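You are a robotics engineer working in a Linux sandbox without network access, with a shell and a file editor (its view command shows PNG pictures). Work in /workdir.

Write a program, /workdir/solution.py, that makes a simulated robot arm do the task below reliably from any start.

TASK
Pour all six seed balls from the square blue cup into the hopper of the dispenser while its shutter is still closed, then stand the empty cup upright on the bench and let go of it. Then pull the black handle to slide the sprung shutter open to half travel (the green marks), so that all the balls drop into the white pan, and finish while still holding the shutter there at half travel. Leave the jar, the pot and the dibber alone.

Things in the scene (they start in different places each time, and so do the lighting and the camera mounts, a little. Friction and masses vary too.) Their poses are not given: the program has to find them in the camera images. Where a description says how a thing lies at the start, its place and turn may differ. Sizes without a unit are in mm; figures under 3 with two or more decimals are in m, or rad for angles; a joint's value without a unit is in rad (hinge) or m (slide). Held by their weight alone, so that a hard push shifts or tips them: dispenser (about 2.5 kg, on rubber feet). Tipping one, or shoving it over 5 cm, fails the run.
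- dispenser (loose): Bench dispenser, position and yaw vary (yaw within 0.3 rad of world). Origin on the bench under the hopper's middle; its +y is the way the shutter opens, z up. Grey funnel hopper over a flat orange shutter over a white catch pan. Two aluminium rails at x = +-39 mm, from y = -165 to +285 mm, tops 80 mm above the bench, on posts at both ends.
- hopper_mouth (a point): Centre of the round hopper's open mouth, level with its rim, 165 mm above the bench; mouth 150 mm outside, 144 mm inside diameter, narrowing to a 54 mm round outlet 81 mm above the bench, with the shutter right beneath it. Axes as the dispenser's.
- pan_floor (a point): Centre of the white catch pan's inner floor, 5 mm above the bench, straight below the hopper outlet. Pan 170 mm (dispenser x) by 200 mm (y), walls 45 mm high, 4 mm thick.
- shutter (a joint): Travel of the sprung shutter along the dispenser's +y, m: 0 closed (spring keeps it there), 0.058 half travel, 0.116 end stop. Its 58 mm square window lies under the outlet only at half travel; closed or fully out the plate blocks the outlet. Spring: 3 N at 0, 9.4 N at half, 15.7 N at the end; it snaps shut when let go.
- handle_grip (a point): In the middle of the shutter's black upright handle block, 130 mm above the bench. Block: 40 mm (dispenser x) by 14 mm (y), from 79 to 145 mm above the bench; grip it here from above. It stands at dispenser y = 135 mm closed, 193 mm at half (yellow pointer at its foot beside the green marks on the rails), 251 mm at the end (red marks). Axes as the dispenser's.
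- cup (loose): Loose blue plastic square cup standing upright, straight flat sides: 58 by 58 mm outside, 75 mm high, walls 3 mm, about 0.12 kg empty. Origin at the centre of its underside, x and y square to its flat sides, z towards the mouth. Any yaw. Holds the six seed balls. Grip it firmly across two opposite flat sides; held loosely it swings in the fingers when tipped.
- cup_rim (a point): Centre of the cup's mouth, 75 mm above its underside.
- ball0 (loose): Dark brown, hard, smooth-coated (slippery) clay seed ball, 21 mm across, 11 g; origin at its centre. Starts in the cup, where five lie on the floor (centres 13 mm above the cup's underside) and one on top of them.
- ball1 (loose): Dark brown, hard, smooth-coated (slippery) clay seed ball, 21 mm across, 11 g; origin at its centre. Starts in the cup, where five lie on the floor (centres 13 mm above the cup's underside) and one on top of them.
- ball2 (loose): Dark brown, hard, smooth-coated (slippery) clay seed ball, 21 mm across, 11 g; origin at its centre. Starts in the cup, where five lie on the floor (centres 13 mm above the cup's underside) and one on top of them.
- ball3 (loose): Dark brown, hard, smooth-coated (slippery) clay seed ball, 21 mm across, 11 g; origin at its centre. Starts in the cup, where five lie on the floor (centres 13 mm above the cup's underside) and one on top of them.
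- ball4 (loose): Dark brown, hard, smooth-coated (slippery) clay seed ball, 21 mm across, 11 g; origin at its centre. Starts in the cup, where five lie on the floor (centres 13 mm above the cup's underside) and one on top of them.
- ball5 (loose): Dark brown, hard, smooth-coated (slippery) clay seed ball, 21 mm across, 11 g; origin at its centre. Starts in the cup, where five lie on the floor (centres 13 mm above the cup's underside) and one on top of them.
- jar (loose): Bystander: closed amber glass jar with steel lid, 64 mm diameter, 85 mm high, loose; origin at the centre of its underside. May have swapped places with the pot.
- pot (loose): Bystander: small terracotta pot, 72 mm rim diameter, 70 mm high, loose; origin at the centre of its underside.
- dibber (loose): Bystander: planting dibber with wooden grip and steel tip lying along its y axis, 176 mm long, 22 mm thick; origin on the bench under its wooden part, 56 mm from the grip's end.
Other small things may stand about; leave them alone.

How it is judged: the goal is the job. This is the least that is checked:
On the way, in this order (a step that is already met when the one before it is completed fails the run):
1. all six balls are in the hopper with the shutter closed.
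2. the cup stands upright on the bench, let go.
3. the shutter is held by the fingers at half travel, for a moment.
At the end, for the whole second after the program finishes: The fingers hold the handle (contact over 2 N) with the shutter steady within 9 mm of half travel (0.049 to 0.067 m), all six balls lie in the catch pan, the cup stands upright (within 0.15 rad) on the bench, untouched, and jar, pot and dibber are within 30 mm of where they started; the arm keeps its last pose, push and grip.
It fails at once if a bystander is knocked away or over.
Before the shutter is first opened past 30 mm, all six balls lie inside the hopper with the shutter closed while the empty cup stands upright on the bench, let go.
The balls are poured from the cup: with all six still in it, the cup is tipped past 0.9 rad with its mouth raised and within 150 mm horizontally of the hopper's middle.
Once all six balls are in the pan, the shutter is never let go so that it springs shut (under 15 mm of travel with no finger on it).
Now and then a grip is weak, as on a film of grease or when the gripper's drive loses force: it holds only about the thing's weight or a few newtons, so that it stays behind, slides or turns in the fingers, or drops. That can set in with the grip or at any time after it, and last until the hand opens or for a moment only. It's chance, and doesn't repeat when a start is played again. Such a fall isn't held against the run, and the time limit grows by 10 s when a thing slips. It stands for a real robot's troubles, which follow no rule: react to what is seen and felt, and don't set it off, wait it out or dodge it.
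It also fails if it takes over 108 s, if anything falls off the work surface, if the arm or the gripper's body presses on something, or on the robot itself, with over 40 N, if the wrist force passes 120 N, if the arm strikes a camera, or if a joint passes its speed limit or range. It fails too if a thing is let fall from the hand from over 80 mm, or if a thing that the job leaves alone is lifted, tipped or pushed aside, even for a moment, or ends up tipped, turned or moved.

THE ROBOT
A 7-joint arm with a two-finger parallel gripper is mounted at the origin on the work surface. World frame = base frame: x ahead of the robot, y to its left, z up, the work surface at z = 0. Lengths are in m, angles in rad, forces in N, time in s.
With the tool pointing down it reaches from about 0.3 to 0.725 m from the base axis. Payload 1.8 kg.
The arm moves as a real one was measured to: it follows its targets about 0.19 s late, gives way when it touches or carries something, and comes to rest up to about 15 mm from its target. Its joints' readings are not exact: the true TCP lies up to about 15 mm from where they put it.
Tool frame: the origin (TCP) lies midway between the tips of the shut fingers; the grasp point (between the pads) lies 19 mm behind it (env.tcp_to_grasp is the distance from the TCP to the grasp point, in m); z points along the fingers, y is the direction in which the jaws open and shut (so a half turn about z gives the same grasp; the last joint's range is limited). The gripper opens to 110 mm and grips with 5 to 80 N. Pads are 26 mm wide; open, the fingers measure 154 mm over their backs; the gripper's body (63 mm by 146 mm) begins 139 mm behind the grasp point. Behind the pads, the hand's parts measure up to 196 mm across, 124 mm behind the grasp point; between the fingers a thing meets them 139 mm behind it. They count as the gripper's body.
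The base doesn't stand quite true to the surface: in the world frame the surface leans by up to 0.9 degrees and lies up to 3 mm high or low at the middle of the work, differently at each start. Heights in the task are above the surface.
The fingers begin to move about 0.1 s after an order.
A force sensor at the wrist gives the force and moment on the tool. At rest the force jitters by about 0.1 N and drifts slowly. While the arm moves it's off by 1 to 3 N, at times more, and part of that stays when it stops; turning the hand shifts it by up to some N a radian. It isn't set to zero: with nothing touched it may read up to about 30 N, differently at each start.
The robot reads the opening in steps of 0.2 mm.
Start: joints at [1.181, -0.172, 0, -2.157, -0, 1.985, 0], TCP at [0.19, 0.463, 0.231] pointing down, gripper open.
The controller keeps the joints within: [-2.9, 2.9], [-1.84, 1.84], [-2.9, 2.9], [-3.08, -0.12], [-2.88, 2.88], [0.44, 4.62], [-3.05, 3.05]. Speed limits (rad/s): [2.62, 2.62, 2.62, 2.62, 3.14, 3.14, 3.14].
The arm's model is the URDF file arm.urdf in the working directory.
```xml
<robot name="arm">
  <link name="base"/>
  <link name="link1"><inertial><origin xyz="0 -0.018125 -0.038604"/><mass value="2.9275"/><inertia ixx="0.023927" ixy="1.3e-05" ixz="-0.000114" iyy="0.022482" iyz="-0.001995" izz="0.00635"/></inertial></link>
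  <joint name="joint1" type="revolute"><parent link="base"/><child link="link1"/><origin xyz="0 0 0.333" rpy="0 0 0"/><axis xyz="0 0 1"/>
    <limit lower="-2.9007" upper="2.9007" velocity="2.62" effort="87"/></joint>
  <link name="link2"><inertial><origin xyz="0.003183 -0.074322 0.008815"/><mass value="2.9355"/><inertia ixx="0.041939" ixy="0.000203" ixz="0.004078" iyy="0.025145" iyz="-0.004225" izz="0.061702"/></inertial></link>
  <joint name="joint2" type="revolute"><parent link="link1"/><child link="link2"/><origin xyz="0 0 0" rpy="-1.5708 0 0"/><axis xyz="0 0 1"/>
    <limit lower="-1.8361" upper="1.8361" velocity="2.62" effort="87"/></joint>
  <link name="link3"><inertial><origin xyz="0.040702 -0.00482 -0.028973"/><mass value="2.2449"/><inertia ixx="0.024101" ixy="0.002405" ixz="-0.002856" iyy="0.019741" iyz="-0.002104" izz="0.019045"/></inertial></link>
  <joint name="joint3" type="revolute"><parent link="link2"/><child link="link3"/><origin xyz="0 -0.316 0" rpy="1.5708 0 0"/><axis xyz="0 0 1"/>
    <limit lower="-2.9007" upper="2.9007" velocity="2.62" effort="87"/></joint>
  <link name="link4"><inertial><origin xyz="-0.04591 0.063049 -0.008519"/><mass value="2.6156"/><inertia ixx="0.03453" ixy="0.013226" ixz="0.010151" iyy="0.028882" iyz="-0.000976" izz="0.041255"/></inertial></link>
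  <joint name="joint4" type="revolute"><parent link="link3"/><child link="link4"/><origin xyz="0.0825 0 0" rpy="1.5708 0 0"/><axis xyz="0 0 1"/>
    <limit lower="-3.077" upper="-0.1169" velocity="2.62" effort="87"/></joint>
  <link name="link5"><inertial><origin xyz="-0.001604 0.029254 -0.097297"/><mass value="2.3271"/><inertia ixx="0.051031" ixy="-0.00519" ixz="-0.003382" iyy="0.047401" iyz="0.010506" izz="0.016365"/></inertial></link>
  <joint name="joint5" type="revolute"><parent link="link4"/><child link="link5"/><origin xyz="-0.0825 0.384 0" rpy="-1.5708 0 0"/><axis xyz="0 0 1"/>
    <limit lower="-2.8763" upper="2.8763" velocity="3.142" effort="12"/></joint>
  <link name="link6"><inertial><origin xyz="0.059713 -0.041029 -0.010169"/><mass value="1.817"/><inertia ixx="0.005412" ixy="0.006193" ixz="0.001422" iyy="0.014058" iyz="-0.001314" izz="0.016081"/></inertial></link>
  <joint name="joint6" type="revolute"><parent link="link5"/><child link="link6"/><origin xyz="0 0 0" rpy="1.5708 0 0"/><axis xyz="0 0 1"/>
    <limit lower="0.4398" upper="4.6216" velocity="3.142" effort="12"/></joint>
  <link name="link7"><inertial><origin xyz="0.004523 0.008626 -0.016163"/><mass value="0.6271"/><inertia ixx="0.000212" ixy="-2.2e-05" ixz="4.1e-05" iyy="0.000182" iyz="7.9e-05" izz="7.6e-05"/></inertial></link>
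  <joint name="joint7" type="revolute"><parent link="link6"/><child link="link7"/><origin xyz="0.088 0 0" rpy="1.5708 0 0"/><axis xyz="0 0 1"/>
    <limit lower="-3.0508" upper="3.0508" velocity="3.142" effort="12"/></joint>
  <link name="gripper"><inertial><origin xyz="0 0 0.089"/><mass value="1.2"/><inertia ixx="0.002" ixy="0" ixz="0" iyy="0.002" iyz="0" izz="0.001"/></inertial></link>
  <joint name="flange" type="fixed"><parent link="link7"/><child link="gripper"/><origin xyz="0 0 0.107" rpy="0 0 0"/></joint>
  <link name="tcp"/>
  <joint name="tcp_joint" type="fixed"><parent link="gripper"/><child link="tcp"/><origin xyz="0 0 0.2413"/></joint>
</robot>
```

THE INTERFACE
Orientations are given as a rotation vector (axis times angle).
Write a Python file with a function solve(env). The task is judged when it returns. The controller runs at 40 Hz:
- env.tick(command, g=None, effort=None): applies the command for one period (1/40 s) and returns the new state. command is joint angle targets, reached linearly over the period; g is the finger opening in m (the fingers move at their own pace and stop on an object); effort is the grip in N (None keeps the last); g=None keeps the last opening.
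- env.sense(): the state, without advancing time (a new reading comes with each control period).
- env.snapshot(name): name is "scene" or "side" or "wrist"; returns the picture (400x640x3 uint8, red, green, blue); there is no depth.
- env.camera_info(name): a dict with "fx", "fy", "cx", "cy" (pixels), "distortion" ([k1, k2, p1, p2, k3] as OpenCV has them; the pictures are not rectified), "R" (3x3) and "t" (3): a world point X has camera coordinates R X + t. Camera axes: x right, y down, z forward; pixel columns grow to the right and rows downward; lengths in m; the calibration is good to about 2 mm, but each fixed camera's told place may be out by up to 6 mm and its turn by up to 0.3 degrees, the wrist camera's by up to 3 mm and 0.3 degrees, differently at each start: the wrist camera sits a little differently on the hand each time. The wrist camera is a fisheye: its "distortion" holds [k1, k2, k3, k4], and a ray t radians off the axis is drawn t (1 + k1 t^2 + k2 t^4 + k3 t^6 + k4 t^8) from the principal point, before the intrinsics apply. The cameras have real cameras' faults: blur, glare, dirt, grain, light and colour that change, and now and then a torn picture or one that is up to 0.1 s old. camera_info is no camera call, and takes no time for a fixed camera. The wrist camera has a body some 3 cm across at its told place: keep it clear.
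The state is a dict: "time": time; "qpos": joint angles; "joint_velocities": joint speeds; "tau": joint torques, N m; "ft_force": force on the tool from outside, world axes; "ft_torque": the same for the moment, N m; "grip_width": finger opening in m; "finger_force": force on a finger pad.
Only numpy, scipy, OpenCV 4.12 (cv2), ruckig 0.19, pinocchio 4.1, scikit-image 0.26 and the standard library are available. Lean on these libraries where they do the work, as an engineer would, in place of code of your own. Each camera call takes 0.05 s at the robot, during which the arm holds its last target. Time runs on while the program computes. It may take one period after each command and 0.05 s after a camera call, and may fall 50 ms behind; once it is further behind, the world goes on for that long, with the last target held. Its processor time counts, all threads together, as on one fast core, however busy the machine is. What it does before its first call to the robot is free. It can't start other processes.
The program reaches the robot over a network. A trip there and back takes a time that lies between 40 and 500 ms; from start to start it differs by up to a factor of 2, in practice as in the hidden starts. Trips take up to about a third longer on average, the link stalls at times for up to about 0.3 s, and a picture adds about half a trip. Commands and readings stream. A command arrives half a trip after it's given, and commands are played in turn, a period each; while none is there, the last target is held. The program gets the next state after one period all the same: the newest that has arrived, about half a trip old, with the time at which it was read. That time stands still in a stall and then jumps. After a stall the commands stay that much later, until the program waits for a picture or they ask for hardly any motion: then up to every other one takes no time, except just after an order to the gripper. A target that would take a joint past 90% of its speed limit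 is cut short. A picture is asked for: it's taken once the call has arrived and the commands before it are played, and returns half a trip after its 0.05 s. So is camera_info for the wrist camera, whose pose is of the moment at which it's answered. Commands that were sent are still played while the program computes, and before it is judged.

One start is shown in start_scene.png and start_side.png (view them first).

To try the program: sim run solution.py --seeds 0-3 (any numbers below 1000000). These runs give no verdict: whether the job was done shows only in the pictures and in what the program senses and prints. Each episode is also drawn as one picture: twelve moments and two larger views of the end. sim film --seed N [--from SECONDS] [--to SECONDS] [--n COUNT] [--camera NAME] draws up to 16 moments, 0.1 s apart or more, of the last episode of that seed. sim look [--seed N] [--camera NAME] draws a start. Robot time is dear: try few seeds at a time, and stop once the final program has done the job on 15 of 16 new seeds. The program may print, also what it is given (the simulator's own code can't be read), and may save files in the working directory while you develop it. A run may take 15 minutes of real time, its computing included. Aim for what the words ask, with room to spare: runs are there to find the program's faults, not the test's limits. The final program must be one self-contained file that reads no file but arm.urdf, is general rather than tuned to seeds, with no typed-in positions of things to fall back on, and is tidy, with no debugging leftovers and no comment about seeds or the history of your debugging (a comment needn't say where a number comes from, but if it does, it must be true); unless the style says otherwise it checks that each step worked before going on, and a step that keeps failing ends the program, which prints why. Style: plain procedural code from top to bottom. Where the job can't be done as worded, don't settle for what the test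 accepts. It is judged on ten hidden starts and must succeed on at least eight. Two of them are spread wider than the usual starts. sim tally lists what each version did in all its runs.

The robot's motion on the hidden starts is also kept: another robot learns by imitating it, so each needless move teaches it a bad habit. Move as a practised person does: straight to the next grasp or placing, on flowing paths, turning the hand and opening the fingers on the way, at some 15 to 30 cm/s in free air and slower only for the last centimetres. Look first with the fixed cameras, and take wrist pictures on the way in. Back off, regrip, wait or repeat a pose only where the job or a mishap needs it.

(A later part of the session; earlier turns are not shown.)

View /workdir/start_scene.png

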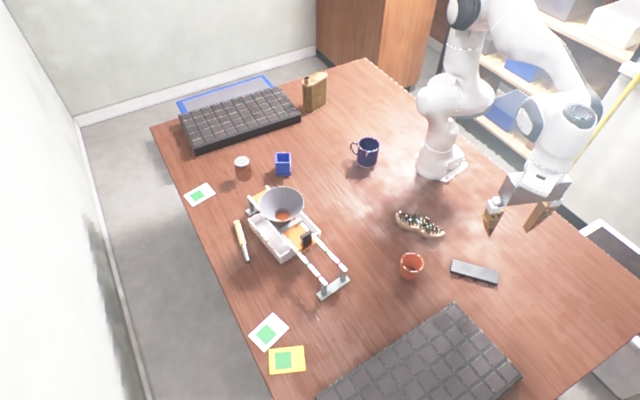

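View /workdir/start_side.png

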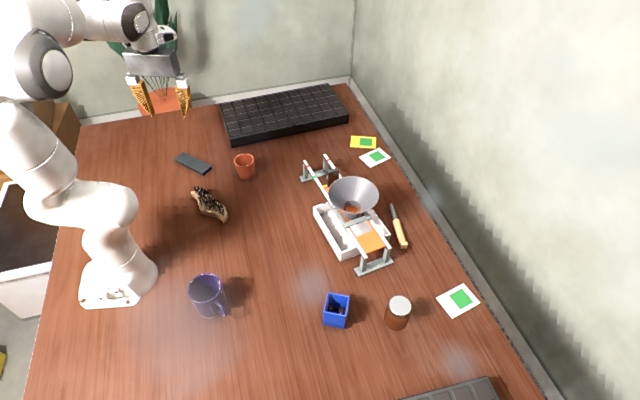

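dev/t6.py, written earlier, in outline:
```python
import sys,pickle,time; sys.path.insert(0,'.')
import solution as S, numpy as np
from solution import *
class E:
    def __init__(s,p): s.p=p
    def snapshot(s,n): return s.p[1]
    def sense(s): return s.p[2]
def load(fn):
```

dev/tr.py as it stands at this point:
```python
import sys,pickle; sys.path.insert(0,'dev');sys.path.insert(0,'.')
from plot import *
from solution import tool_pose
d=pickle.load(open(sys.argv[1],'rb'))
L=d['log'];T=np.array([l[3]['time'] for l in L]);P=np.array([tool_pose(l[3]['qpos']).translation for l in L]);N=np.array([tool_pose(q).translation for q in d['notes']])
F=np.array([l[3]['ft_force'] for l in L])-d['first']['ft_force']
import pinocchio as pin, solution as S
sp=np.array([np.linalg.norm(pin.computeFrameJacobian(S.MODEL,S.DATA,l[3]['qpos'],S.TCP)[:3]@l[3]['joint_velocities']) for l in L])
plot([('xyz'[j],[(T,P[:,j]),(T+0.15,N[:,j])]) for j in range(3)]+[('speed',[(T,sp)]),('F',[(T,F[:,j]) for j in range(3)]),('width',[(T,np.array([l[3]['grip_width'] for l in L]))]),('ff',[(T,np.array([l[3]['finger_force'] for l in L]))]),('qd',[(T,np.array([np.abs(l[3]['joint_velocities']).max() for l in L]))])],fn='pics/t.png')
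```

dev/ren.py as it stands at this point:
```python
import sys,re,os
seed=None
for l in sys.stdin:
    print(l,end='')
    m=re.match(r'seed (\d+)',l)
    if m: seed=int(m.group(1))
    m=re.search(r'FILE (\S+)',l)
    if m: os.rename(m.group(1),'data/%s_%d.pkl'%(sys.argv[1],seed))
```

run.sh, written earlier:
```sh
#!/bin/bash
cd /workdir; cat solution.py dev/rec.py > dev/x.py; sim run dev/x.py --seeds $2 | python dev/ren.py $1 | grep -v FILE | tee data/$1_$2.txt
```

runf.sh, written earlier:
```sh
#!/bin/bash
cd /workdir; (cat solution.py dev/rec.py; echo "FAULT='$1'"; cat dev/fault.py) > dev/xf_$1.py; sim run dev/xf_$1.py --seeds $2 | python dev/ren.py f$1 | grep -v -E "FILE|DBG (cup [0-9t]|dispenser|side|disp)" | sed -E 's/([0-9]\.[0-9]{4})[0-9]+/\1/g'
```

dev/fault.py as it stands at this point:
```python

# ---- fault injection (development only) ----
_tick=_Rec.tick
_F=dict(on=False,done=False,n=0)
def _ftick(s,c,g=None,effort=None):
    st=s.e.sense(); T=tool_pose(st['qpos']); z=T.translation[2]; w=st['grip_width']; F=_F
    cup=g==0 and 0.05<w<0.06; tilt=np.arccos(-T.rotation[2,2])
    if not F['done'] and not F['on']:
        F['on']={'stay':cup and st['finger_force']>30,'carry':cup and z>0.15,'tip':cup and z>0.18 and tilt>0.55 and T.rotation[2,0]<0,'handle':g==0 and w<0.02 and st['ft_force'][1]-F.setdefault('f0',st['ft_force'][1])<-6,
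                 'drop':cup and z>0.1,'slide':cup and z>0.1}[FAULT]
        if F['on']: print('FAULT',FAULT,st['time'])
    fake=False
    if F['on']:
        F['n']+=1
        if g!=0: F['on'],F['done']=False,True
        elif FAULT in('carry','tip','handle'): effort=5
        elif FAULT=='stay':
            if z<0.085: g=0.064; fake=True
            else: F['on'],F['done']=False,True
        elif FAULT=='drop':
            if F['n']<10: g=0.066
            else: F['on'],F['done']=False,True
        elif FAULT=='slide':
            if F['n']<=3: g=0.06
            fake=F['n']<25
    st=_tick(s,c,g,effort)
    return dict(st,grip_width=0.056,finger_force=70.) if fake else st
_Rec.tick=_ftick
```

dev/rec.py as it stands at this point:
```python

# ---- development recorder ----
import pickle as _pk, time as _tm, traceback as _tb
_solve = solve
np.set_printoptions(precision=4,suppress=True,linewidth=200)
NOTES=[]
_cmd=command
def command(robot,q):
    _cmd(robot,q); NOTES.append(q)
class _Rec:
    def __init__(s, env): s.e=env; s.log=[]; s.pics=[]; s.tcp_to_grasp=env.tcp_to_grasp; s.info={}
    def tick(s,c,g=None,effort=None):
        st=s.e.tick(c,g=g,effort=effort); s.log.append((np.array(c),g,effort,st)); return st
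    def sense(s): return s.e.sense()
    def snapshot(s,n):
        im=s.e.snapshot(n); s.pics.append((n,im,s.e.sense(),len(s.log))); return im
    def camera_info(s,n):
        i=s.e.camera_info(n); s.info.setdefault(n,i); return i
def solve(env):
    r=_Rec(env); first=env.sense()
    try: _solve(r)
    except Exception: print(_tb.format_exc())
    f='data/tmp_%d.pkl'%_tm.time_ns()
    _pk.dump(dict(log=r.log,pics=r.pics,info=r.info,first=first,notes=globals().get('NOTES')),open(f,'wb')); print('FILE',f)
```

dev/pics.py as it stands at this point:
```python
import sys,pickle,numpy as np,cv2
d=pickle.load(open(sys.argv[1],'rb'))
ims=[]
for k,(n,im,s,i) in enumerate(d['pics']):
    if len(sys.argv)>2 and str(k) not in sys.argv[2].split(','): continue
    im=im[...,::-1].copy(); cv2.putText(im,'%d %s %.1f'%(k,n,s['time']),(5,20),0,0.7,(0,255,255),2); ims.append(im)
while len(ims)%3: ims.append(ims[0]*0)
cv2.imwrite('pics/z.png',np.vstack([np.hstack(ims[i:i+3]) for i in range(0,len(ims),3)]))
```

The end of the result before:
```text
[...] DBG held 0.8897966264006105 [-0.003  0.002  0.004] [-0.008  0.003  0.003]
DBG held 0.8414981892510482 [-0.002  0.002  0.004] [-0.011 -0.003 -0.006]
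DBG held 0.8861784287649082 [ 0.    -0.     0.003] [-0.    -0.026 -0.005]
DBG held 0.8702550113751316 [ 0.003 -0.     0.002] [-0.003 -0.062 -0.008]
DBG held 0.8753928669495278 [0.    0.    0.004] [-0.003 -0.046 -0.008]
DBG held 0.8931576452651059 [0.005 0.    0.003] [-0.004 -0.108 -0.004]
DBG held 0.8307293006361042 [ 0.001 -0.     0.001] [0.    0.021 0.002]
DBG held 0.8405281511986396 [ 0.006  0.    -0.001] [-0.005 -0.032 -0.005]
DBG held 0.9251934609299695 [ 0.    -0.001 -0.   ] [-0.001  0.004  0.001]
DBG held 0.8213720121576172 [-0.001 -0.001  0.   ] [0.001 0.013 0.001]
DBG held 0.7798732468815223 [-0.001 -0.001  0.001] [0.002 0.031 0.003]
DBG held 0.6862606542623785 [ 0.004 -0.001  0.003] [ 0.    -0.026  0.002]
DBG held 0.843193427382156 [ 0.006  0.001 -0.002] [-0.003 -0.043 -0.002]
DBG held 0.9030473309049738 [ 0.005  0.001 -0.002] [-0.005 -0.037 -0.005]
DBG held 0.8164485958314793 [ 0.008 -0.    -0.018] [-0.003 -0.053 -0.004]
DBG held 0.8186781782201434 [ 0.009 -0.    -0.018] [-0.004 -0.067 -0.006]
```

```bash
cd /workdir; sed -i "s/^    f='data\/tmp/    r.snapshot('scene'); r.snapshot('side')\n    f='data\/tmp/" dev/rec.py
python - <<'E'
s=open('dev/fault.py').read()
s=s.replace("'slide':cup and z>0.1}","'slide':cup and z>0.1,'turn':cup and z>0.18 and tilt>0.5 and T.rotation[2,0]<0}")
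s=s.replace("        elif FAULT=='slide':","        elif FAULT=='turn':\n            if F['n']<=40: g=0.0576\n            fake=F['n']<60\n            if F['n']==60: F['on'],F['done']=False,True\n        elif FAULT=='slide':")
open('dev/fault.py','w').write(s)
E
dev/runf.sh turn 13; dev/run.sh c 14-21 | grep -v -E "DBG (cup|dispenser|side|neck|by|grip)" | sed -E 's/([0-9]\.[0-9]{3})[0-9]+/\1/g'
```

```text
seed 13: ran (27.99 s, 0.14 s of it while the program computed)
  peaks (forces smoothed over 0.04 s; joint_speed as a share of its limit): {'wrist_N': 9.8, 'joint_speed': 0.41}
  printed:
    DBG standing 0.9740 [ 0.0041 -0.0088  0.0039] [0.0001 0.0018 0.0841]
    DBG grip [ 0.0011  0.0004 -0.    ] [ 0.0005  0.0017 -0.0001]
    DBG held 0.8741 [ 0.0004 -0.0017 -0.0005] [0.0016 0.0006 0.0025]
    DBG slippage 0.0018 0.0030
    FAULT turn 10.725
    DBG held 0.9070 [ 0.0094 -0.0014 -0.0031] [-0.0012 -0.1192 -0.0044]
    DBG slippage 0.0060 0.1193
    DBG down 0.009 4.7862
    DBG standing 0.9344 [ 0.0042 -0.0033 -0.0014] [-0.0006  0.0011 -0.0056]
    DBG balls in cup 0.6251
    DBG full 0.2572 0.0063
    DBG travel 0.0613 0.0603 0.4523
    DBG by joints 0.0633 0.0117
    DBG neck [array([1.1123, 1.0922, 1.0204], dtype=float32), array([2.2738, 2.2515, 2.0729], dtype=float32)]
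    Done: the shutter is held at half travel.
seed 13 drawn, picture: /workdir/pics/film_42_13.png
1 run
seed 14: ran (25.62 s, 0.25 s of it while the program computed)
  peaks (forces smoothed over 0.04 s; joint_speed as a share of its limit): {'wrist_N': 9.69, 'joint_speed': 0.51}
  printed:
    DBG standing 0.922 [-0.014  0.004 -0.000] [-0.000  0.001  0.014]
    DBG held 0.782 [-0.000 -0.001  0.002] [0.002 0.030 0.008]
    DBG slippage 0.002 0.031
    DBG disp 0.767 [-0.003  -0.017 -0.003] [-0.005 -0.002  0.002]
    DBG held 0.850 [-0.001 -0.001  0.002] [0.004 0.036 0.003 ]
    DBG slippage 0.002 0.036
    DBG down 0.003 7.694
    DBG standing 0.893 [ 0.001 -0.001   0.001] [ 0.002  0.005 -0.004]
    DBG balls in cup 0.750
    DBG disp 0.743 [ 0.007 -0.015  0.007 ] [-0.019 -0.013  0.004]
    DBG full 0.897 0.535
    DBG disp 0.778 [0.001 0.004 0.000] [ 0.000 -0.004  0.005]
    DBG travel 0.058 0.057 0.572
    Done: the shutter is held at half travel.
seed 15: ran (28.07 s, 0.45 s of it while the program computed)
  peaks (forces smoothed over 0.04 s; joint_speed as a share of its limit): {'wrist_N': 9.83, 'joint_speed': 0.4}
  printed:
    DBG standing 0.972 [-0.007 -0.011  -0.003] [0.000 0.002 0.039]
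    DBG held 0.894 [ 0.005  0.001 -0.001 ] [-0.005  -0.040 -0.003]
    DBG slippage 0.004 0.040
    DBG disp 0.814 [ 0.006 -0.016 -0.001 ] [-0.001 -0.005 -0.010]
    DBG held 0.926 [ 0.004  0.001 -0.000] [-0.007 -0.036  -0.007]
    DBG slippage 0.003 0.037
    DBG down 0.009 3.099
    DBG standing 0.951 [ 0.003  0.001 -0.000] [-0.001  0.001 -0.007]
    DBG balls in cup 0.619
    DBG disp 0.843 [ 0.015 -0.005  0.008] [ 0.002 -0.021 -0.007 ]
    DBG full 0.433 0.021
    DBG disp 0.862 [-0.000  0.003  0.001] [0.001 0.000 0.006]
    DBG travel 0.059 0.056 0.514
    Done: the shutter is held at half travel.
seed 16: ran (27.17 s, 0.5 s of it while the program computed)
  peaks (forces smoothed over 0.04 s; joint_speed as a share of its limit): {'wrist_N': 9.44, 'joint_speed': 0.41}
  printed:
    DBG standing 0.933 [-0.016 -0.003  0.003] [-0.000  0.001 -0.044]
    DBG held 0.861 [-0.000  0.000  0.001] [-0.005  0.037 -0.000]
    DBG slippage 0.001 0.037
    DBG disp 0.773 [ 0.003 -0.021  0.002] [-0.003 -0.000 -0.003]
    DBG held 0.852 [0.003 0.000 0.000] [-0.005 -0.019 -0.010]
    DBG slippage 0.002 0.022
    DBG down 0.003 3.209
    DBG standing 0.918 [0.002 0.000 0.001] [-0.000  0.002 -0.002]
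    DBG balls in cup 0.571
    DBG disp 0.702 [ 0.010 -0.013  0.007] [-0.003 -0.013  0.004 ]
    DBG full 0.749 0.523
    DBG disp 0.839 [-0.001  0.003  0.004] [-0.009 -0.004  0.    ]
    DBG travel 0.057 0.057 0.438
    Done: the shutter is held at half travel.
seed 17: ran (27.32 s, 0.37 s of it while the program computed)
  peaks (forces smoothed over 0.04 s; joint_speed as a share of its limit): {'wrist_N': 9.9, 'joint_speed': 0.43}
  printed:
    DBG standing 0.922 [-0.004 -0.006  0.001] [0.000 0.001 0.042]
    DBG held 0.884 [ 0.006  0.000 -0.002] [-0.005 -0.060 -0.006]
    DBG slippage 0.004 0.061
    DBG disp 0.762 [ 0.000 -0.007 -0.004] [ 0.000 -0.008  -0.003]
    DBG held 0.859 [ 0.008  0.000 -0.002] [-0.003 -0.089 -0.008]
    DBG slippage 0.005 0.089
    DBG down 0.003 10.375
    DBG standing 0.890 [ 0.002 -0.000 -0.    ] [-0.000  0.000 -0.004]
    DBG balls in cup 0.580
    DBG disp 0.716 [ 0.009 -0.010  0.012] [-0.007 -0.017 -0.014]
    DBG full 0.366 0.076
    DBG disp 0.705 [-0.      0.003  0.002] [-0.002 -0.006  0.003]
    DBG travel 0.058 0.056 0.574
    Done: the shutter is held at half travel.
seed 18: ran (29.51 s, 0.29 s of it while the program computed)
  peaks (forces smoothed over 0.04 s; joint_speed as a share of its limit): {'wrist_N': 9.52, 'joint_speed': 0.4}
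  printed:
    DBG standing 0.909 [-0.002 -0.014  0.002] [-0.000 -0.      0.069 ]
    DBG held 0.787 [ 0.002 -0.000 -0.001] [-0.004 -0.018 -0.006 ]
    DBG slippage 0.001 0.019
    DBG disp 0.778 [ 0.008  -0.024  0.001] [-0.006  -0.009 -0.009]
    DBG held 0.861 [ 0.006 -0.000 -0.002] [-0.000 -0.072 -0.006]
    DBG slippage 0.004 0.072
    DBG down 0.003 3.409
    DBG standing 0.905 [ 0.002 -0.000 -0.000] [-0.002 -0.000  0.002]
    DBG balls in cup 0.665
    DBG disp 0.755 [ 0.012 -0.016   0.009] [-0.005 -0.025 -0.004]
    DBG full 0.934 0.831
    DBG disp 0.834 [-0.000  0.003  0.000] [ 0.005 -0.009  0.003]
    DBG travel 0.060 0.057 0.637
    Done: the shutter is held at half travel.
seed 19: ran (27.1 s, 0.22 s of it while the program computed)
  peaks (forces smoothed over 0.04 s; joint_speed as a share of its limit): {'wrist_N': 9.52, 'joint_speed': 0.39}
  printed:
    DBG standing 0.953 [-0.003 -0.010  0.000] [-0.000  0.000  0.136 ]
    DBG held 0.855 [ 0.008  0.001 -0.004] [-0.004 -0.101  0.000]
    DBG slippage 0.006 0.101
    DBG disp 0.878 [ 0.004 -0.018 -0.002] [-0.011  -0.013 -0.015]
    DBG held 0.883 [ 0.009  0.001 -0.003] [-0.005 -0.127 -0.009]
    DBG slippage 0.006 0.127
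    DBG down 0.003 1.721
    DBG standing 0.830 [-0.003 -0.000  0.000] [-0.001  0.001   0.006]
    DBG balls in cup 0.767
    DBG disp 0.735 [ 0.014 -0.01    0.006] [ 0.002 -0.026 -0.009]
    DBG full 0.702 0.436
    DBG disp 0.827 [-0.001  0.004  0.000] [ 0.001 -0.005   0.004]
    DBG travel 0.058 0.055 0.413
    Done: the shutter is held at half travel.
seed 20: ran (28.41 s, 0.56 s of it while the program computed)
  peaks (forces smoothed over 0.04 s; joint_speed as a share of its limit): {'wrist_N': 9.8, 'joint_speed': 0.42}
  printed:
    DBG standing 0.923 [-0.008  0.006  0.001 ] [-0.000  0.002  0.057]
    DBG held 0.846 [-0.000  0.000  0.002] [-0.006  0.032  0.000]
    DBG slippage 0.002 0.032
    DBG disp 0.818 [-0.001 -0.01   -0.001] [-0.006 -0.014 -0.001]
    DBG held 0.826 [0.003 0.000 0.000] [-0.006 -0.014 -0.008 ]
    DBG slippage 0.003 0.017
    DBG down 0.003 8.077
    DBG standing 0.889 [0.001 0.     0.002] [0.000 0.002 0.001 ]
    DBG balls in cup 0.717
    DBG disp 0.801 [ 0.007 -0.010  0.011 ] [-0.027 -0.024 -0.006]
    DBG full 1.085 0.521
    DBG disp 0.804 [0.000 0.004 0.001] [0.001 0.000 0.006]
    DBG travel 0.058 0.056 0.581
    Done: the shutter is held at half travel.
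seed 21: ran (26.54 s, 0.31 s of it while the program computed)
  peaks (forces smoothed over 0.04 s; joint_speed as a share of its limit): {'wrist_N': 9.83, 'joint_speed': 0.44}
  printed:
    DBG standing 0.953 [-0.002 -0.001  0.003] [ 0.      0.002 -0.037]
    DBG held 0.912 [ 0.000 -0.000  0.003] [-0.001  0.028  0.006]
    DBG slippage 0.003 0.029
    DBG disp 0.801 [ 0.006 -0.008 -0.002] [-0.001 -0.003 -0.003 ]
    DBG held 0.909 [-0.000 -0.000  0.004] [0.000 0.034 0.000]
    DBG slippage 0.004 0.034
    DBG down 0.003 14.747
    DBG standing 0.943 [ 0.002  -0.001  0.002] [ 0.001  0.003 -0.000]
    DBG balls in cup 0.618
    DBG disp 0.802 [ 0.014 -0.010  0.009] [-0.027 -0.012 -0.003]
    DBG full 0.518 0.046
    DBG disp 0.819 [-0.000  0.004   0.002] [-0.000 -0.000  0.004]
    DBG travel 0.059 0.056 0.478
    Done: the shutter is held at half travel.
seed 14 drawn, picture: /workdir/pics/film_50_14.png
seed 15 drawn, picture: /workdir/pics/film_50_15.png
seed 16 drawn, picture: /workdir/pics/film_50_16.png
seed 17 drawn, picture: /workdir/pics/film_50_17.png
seed 18 drawn, picture: /workdir/pics/film_50_18.png
seed 19 drawn, picture: /workdir/pics/film_50_19.png
seed 20 drawn, picture: /workdir/pics/film_50_20.png
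seed 21 drawn, picture: /workdir/pics/film_50_21.png
8 run
```

```bash
cd /workdir; cat > dev/end.py <<'E'
import sys; sys.path.insert(0,'dev')
from t6 import *
S.print=lambda *a:None
rows=[]
for fn in sys.argv[1:]:
    d,W,F=load(fn);D=find_dispenser(F);row=[]
    Dw=see_dispenser(W[4],D,closed_dispenser_edges);W[4]['clear'][:]=1
    row.append(tile(W[4],D,None,project(W[4],Dw.act(UP*0.1)),50,3))
    for p in d['pics'][-2:]:
        v=make_view(p[1],d['info'][p[0]],camera_pose(d['info'][p[0]]));row.append(tile(v,D,None,project(v,D.act(UP*0.04)),50,3))
    cv2.putText(row[0],fn[5:-4],(2,14),0,0.5,(0,0,255),1);rows.append(np.hstack(row))
cv2.imwrite('pics/z.png',np.vstack([np.hstack(rows[i:i+2]) for i in range(0,len(rows),2)]))
E
python dev/end.py data/c_??.pkl
python - <<'E'
import pickle,glob,numpy as np
for f in sorted(glob.glob('data/[abc]_*.pkl')+glob.glob('data/f*.pkl')):
    L=pickle.load(open(f,'rb'))['log'];ff=np.array([l[3]['finger_force'] for l in L]);g=np.array([l[1]==0 for l in L]);T=[l[3]['time'] for l in L]
    on=False;ev=[]
    for i in range(len(L)):
        if not g[i]: on=False
        elif ff[i]>55: on=True
        elif on: ev.append((round(T[i],2),round(ff[i],1)))
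    if ev: print(f,ev[:8])
E
```

View /workdir/pics/z.png

```text
data/b_6.pkl [(15.54, np.float64(44.7)), (15.57, np.float64(18.9)), (15.62, np.float64(11.0))]
data/fdrop_12.pkl [(8.18, np.float64(8.5)), (8.19, np.float64(0.0)), (8.22, np.float64(0.0)), (8.25, np.float64(0.0)), (8.27, np.float64(0.0)), (8.3, np.float64(0.0)), (8.32, np.float64(0.0)), (8.34, np.float64(0.0))]
data/fhandle_10.pkl [(27.0, np.float64(4.2))]
data/fslide_11.pkl [(8.67, np.float64(14.8)), (8.68, np.float64(7.3)), (8.7, np.float64(0.0)), (8.73, np.float64(0.0))]
data/ftip_9.pkl [(7.34, np.float64(52.2)), (7.37, np.float64(32.1)), (7.38, np.float64(28.2)), (7.41, np.float64(26.0)), (7.43, np.float64(25.3)), (7.46, np.float64(25.0)), (7.49, np.float64(24.9)), (7.5, np.float64(24.9))]
```

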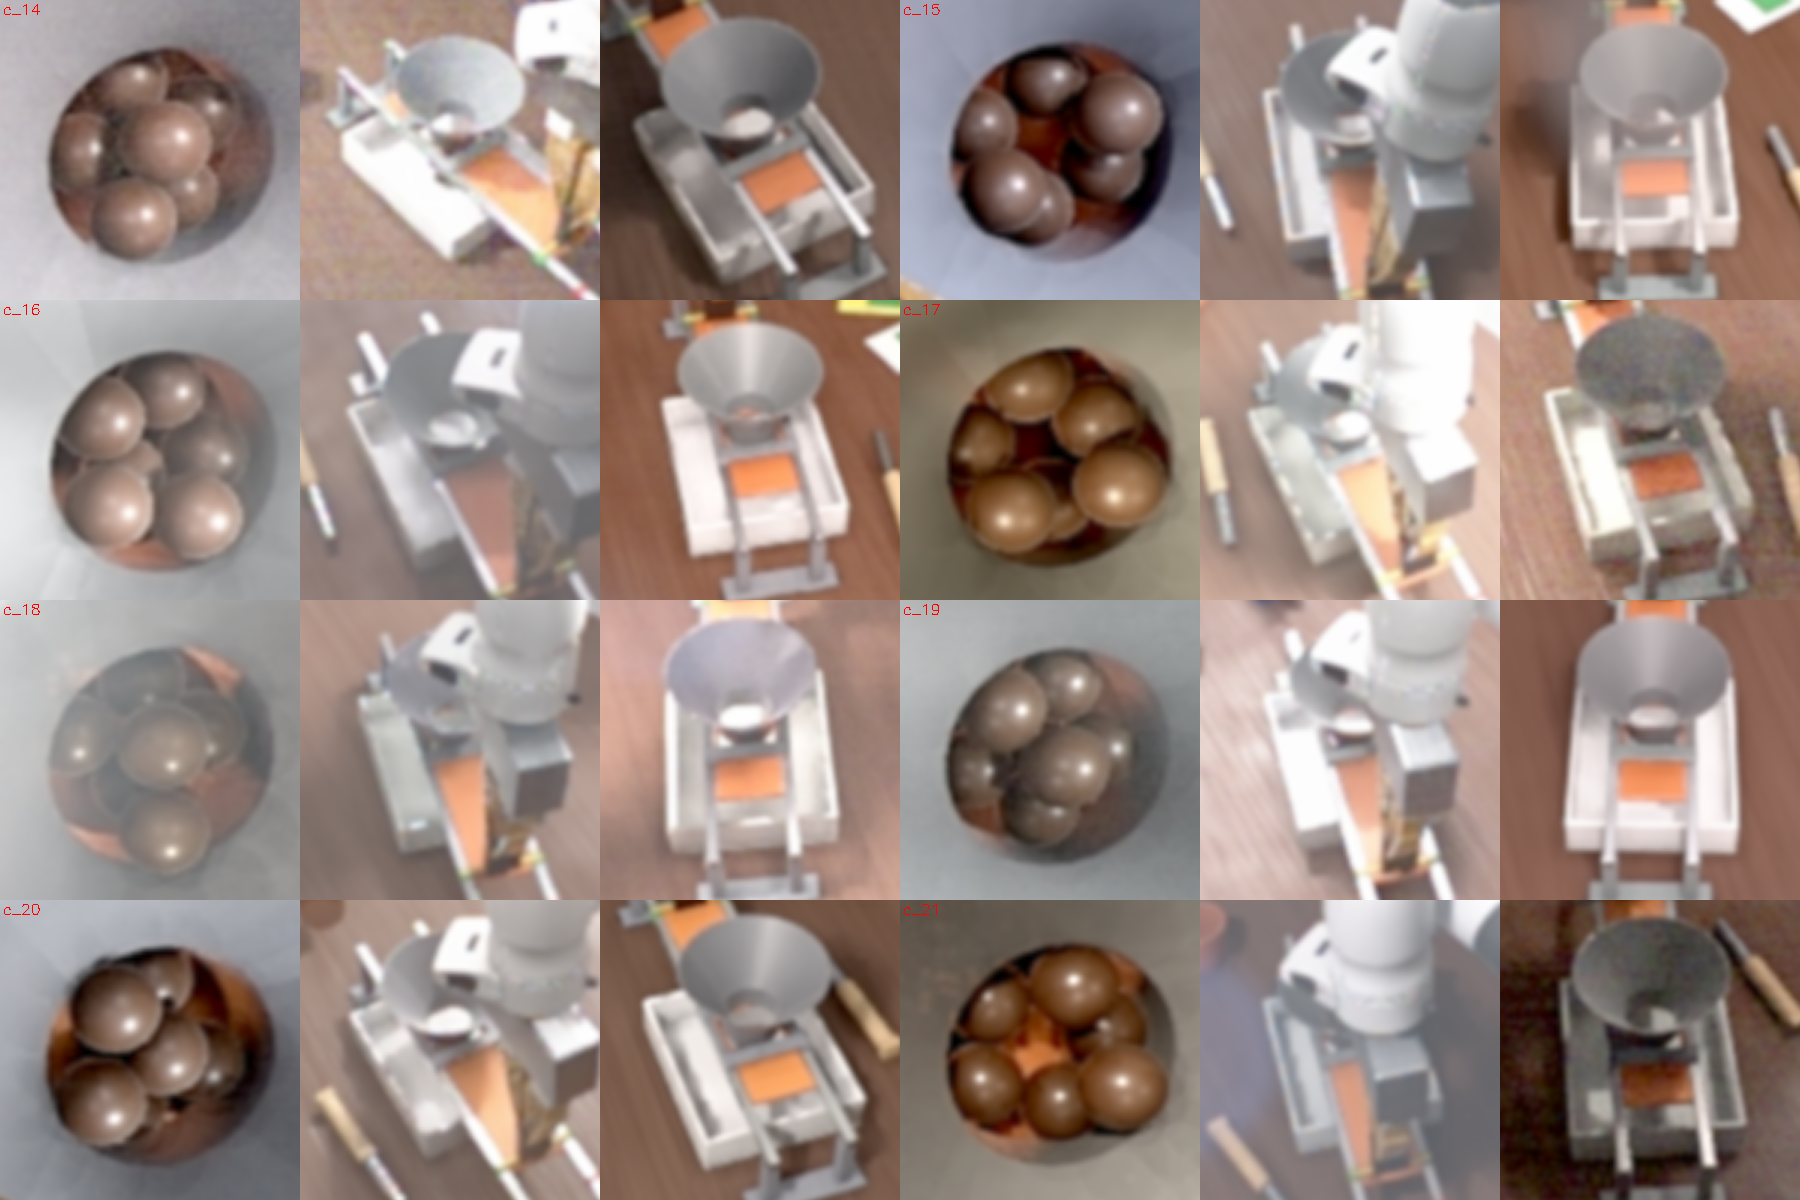

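```bash
cd /workdir; python dev/tr.py data/ftip_9.pkl; cat > dev/insp.py <<'E'

_hold=hold_shutter_half_open
def hold_shutter_half_open(robot,D):
    _hold(robot,D); wait(robot,1.0)
    move(robot,[(handle_grip(robot,D,0.002),0.08)]); robot.update(opening=0.044,load=no_load); wait(robot,0.4)
    move(robot,[(raised(handle_grip(robot,D,0),0.11),FAST),(D*upright(-0.14,0.06,0.24)*pitched(-0.3)*DOWNWARD,FAST),(D*upright(-0.15,0.0,0.07)*upright(0,0,0,0.3)*pitched(-0.6)*DOWNWARD,FAST)])
    wrist_view(robot)
E
cat solution.py dev/insp.py dev/rec.py > dev/xi.py; sim run dev/xi.py --seeds 22-23 | python dev/ren.py i | grep -E "seed|Done|Stop|travel|peaks"; python - <<'E'
import pickle,cv2,numpy as np
cv2.imwrite('pics/z.png',np.hstack([cv2.resize([p for p in pickle.load(open(f'data/i_{s}.pkl','rb'))['pics'] if p[0]=='wrist'][-1][1][...,::-1],None,fx=1.4,fy=1.4) for s in(22,23)]))
E
```

View /workdir/pics/z.png

View /workdir/pics/t.png

```text
seed 22: ran (33.17 s, 0.17 s of it while the program computed)
  peaks (forces smoothed over 0.04 s; joint_speed as a share of its limit): {'wrist_N': 9.79, 'joint_speed': 0.48}
    DBG travel 0.05874558871086291 0.05674558871086291 0.4527821159975571
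    Done: the shutter is held at half travel.
seed 23: ran (30.78 s, 0.35 s of it while the program computed)
  peaks (forces smoothed over 0.04 s; joint_speed as a share of its limit): {'wrist_N': 9.48, 'joint_speed': 0.42}
    DBG travel 0.059876386721158525 0.058876386721158525 0.4974988824039599
    Stopped: a pose on the way is out of the arm's reach.
seed 22 drawn, picture: /workdir/pics/film_52_22.png
seed 23 drawn, picture: /workdir/pics/film_52_23.png
```

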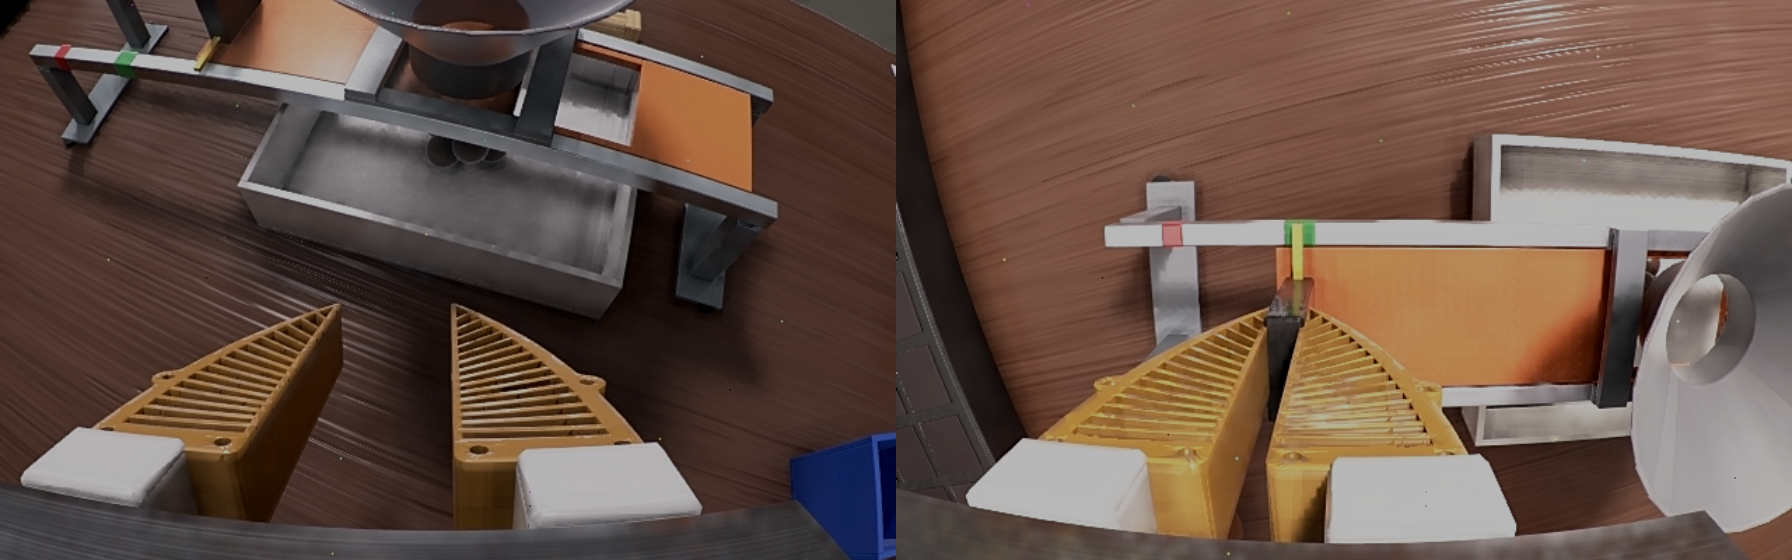

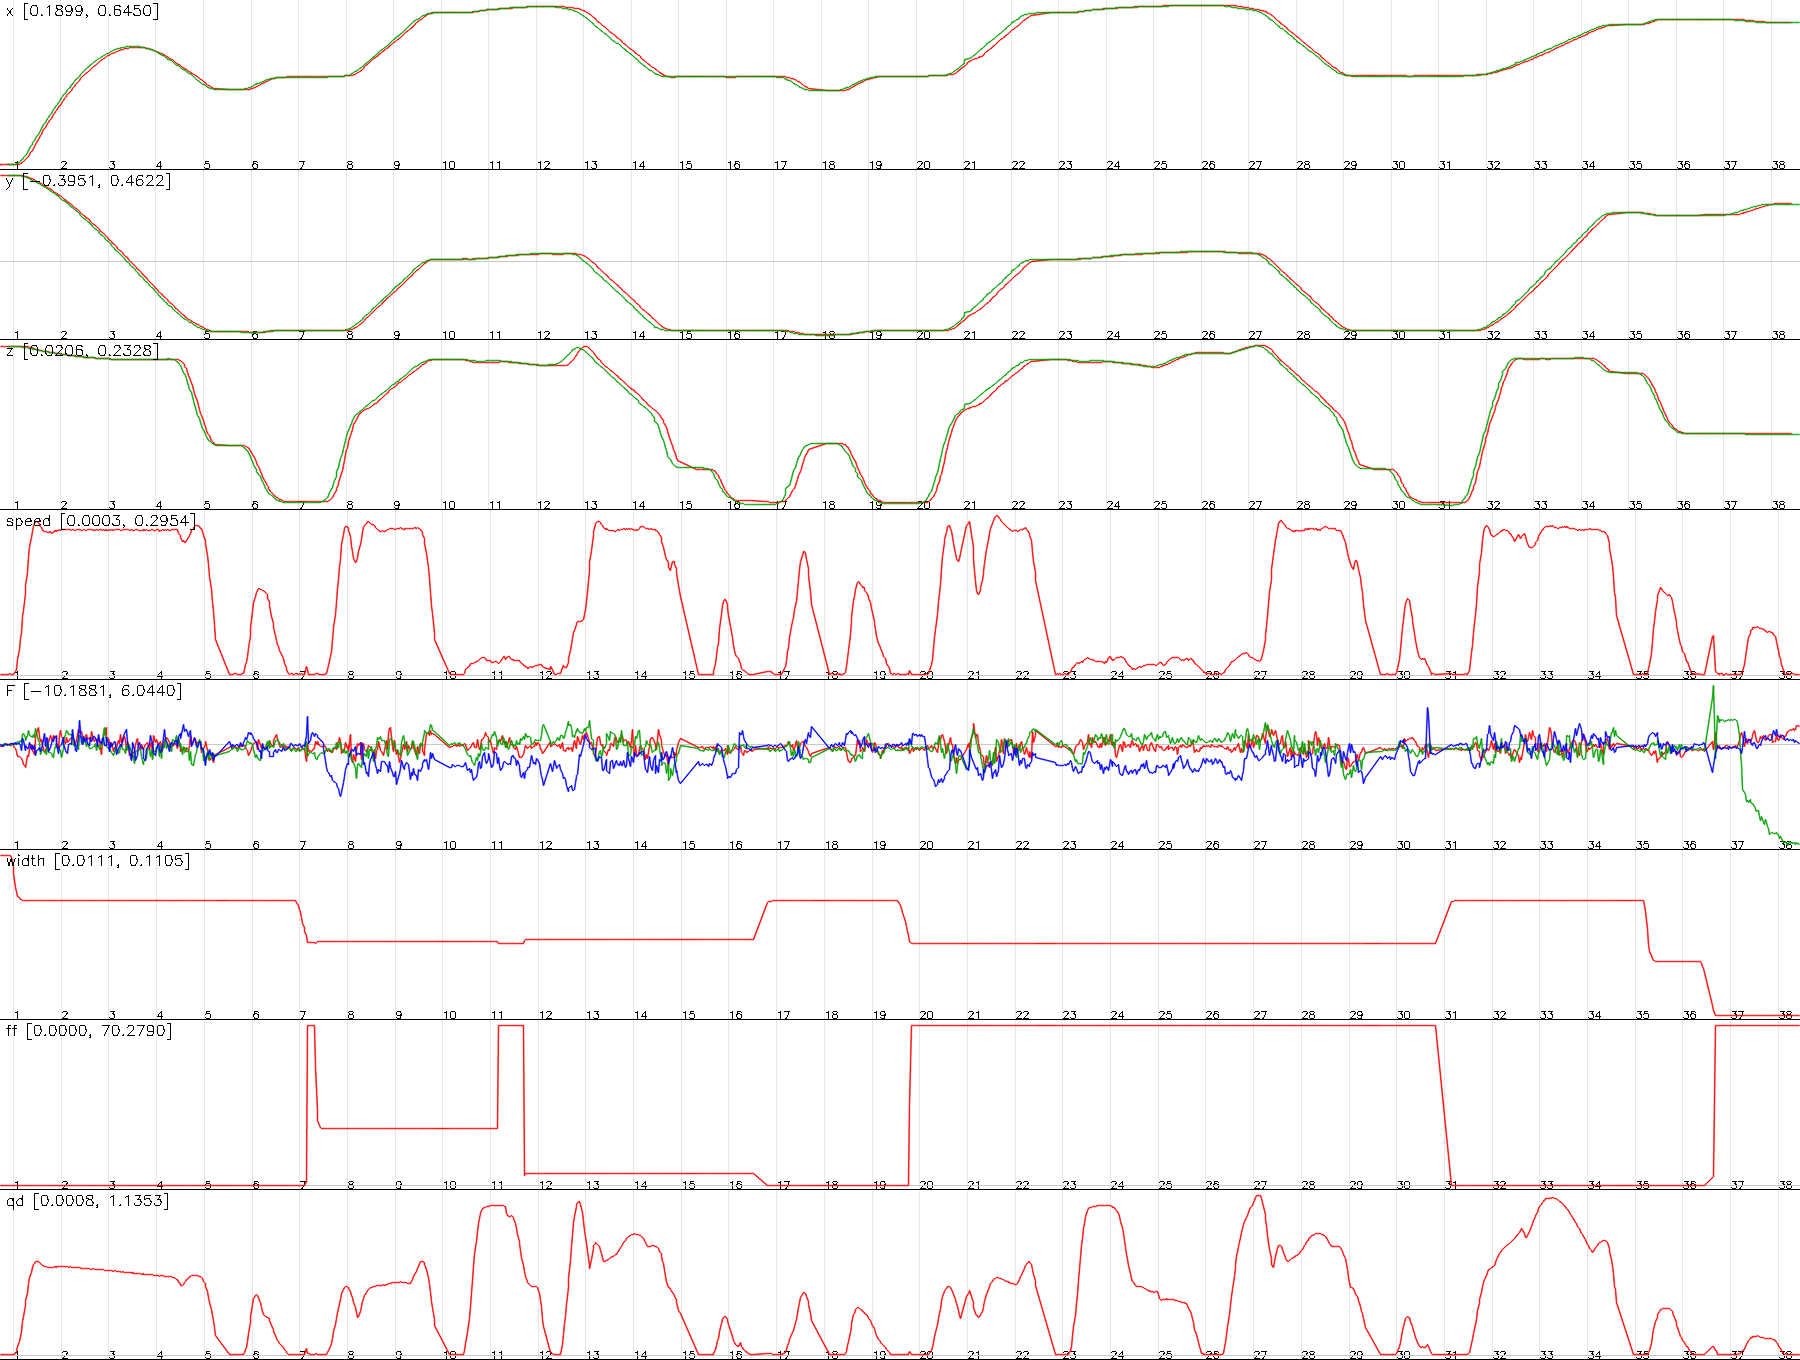

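```bash
cd /workdir; cat > dev/t12.py <<'E'
import sys; sys.path.insert(0,'dev')
from t6 import *
S.print=lambda *a:None
def col(view,D,y,radii=(0.004,0.008,0.012),pc=50):
    patch = np.vstack([circle(r, NECK_TOP, 16)[:, :3] for r in radii]) + (0, y, 0)
    f=np.median(sample(view["rgb"], project(view, apply(D, circle(0.04,0.121,40)[20:,:3]))),axis=0)
    return np.percentile(sample(view["rgb"], project(view, apply(D, patch))),pc,axis=0)/(f+1)
for fn in sys.argv[1:]:
    d,W,F=load(fn);D=find_dispenser(F)
    pre=[v for v in W if v['opening']<0.06 and v['hand'].translation[2]>0.18][0];hl=[v for v in W if v['opening']>0.07 and v['hand'].translation[2]>0.17][-1]
    hide(pre,apply(pre['hand']*cup_grip({'env':E}).inverse(),CUP_CORNERS*1.1))
    D0=see_dispenser(pre,D,closed_dispenser_edges);D1=see_dispenser(hl,D,closed_dispenser_edges);D2=see_dispenser(W[-1],D1,dispenser_edges)
    print(fn[5:-4].ljust(11),'bare',col(pre,D0,0,pc=15)[[0,2]],'full',col(hl,D1,0,pc=15)[[0,2]],'| blocked full %.2f drained %.2f'%(max(col(hl,D1,y)[2] for y in(-.01,.01)),max(col(W[-1],D2,y)[2] for y in(-.01,.01))))
E
python dev/t12.py data/[abc]_*.pkl data/f*.pkl
```

```text
a_0         bare [0.878 0.329] full [0.492 0.197] | blocked full 0.43 drained 1.10
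a_1         bare [0.833 0.195] full [0.277 0.145] | blocked full 0.32 drained 2.48
a_2         bare [0.83 0.3 ] full [0.366 0.326] | blocked full 0.41 drained 2.25
a_3         bare [0.996 0.1  ] full [0.306 0.018] | blocked full 0.22 drained 1.44
b_4         bare [1.755 0.25 ] full [0.423 0.133] | blocked full 0.43 drained 2.61
b_5         bare [0.862 0.182] full [0.346 0.093] | blocked full 0.37 drained 3.63
b_6         bare [1.355 0.301] full [0.615 0.4  ] | blocked full 0.57 drained 1.68
b_7         bare [1.066 0.297] full [0.316 0.237] | blocked full 0.43 drained 1.24
c_14        bare [1.797 0.507] full [0.485 0.297] | blocked full 0.59 drained 2.02
c_15        bare [2.396 0.722] full [0.16 0.  ] | blocked full 0.26 drained 2.24
c_16        bare [2.019 0.523] full [0.47  0.368] | blocked full 0.57 drained 2.39
c_17        bare [0.757 0.113] full [0.094 0.001] | blocked full 0.17 drained 3.31
c_18        bare [1.445 0.553] full [0.803 0.756] | blocked full 0.85 drained 1.45
c_19        bare [1.378 0.338] full [0.446 0.253] | blocked full 0.50 drained 2.38
c_20        bare [2.244 0.599] full [0.512 0.153] | blocked full 0.39 drained 3.37
c_21        bare [0.795 0.026] full [0.335 0.005] | blocked full 0.14 drained 1.36
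fdrop_12    bare [3.107 0.315] full [0.404 0.001] | blocked full 0.24 drained 3.31
fhandle_10  bare [1.231 0.083] full [0.241 0.043] | blocked full 0.20 drained 2.94
fslide_11   bare [1.515 0.361] full [0.323 0.013] | blocked full 0.29 drained 2.98
fstay_8     bare [1.363 0.397] full [0.677 0.533] | blocked full 0.75 drained 2.21
ftip_9      bare [0.799 0.625] full [0.471 0.439] | blocked full 0.52 drained 2.28
fturn_13    bare [0.842 0.125] full [0.109 0.   ] | blocked full 0.03 drained 2.07
```

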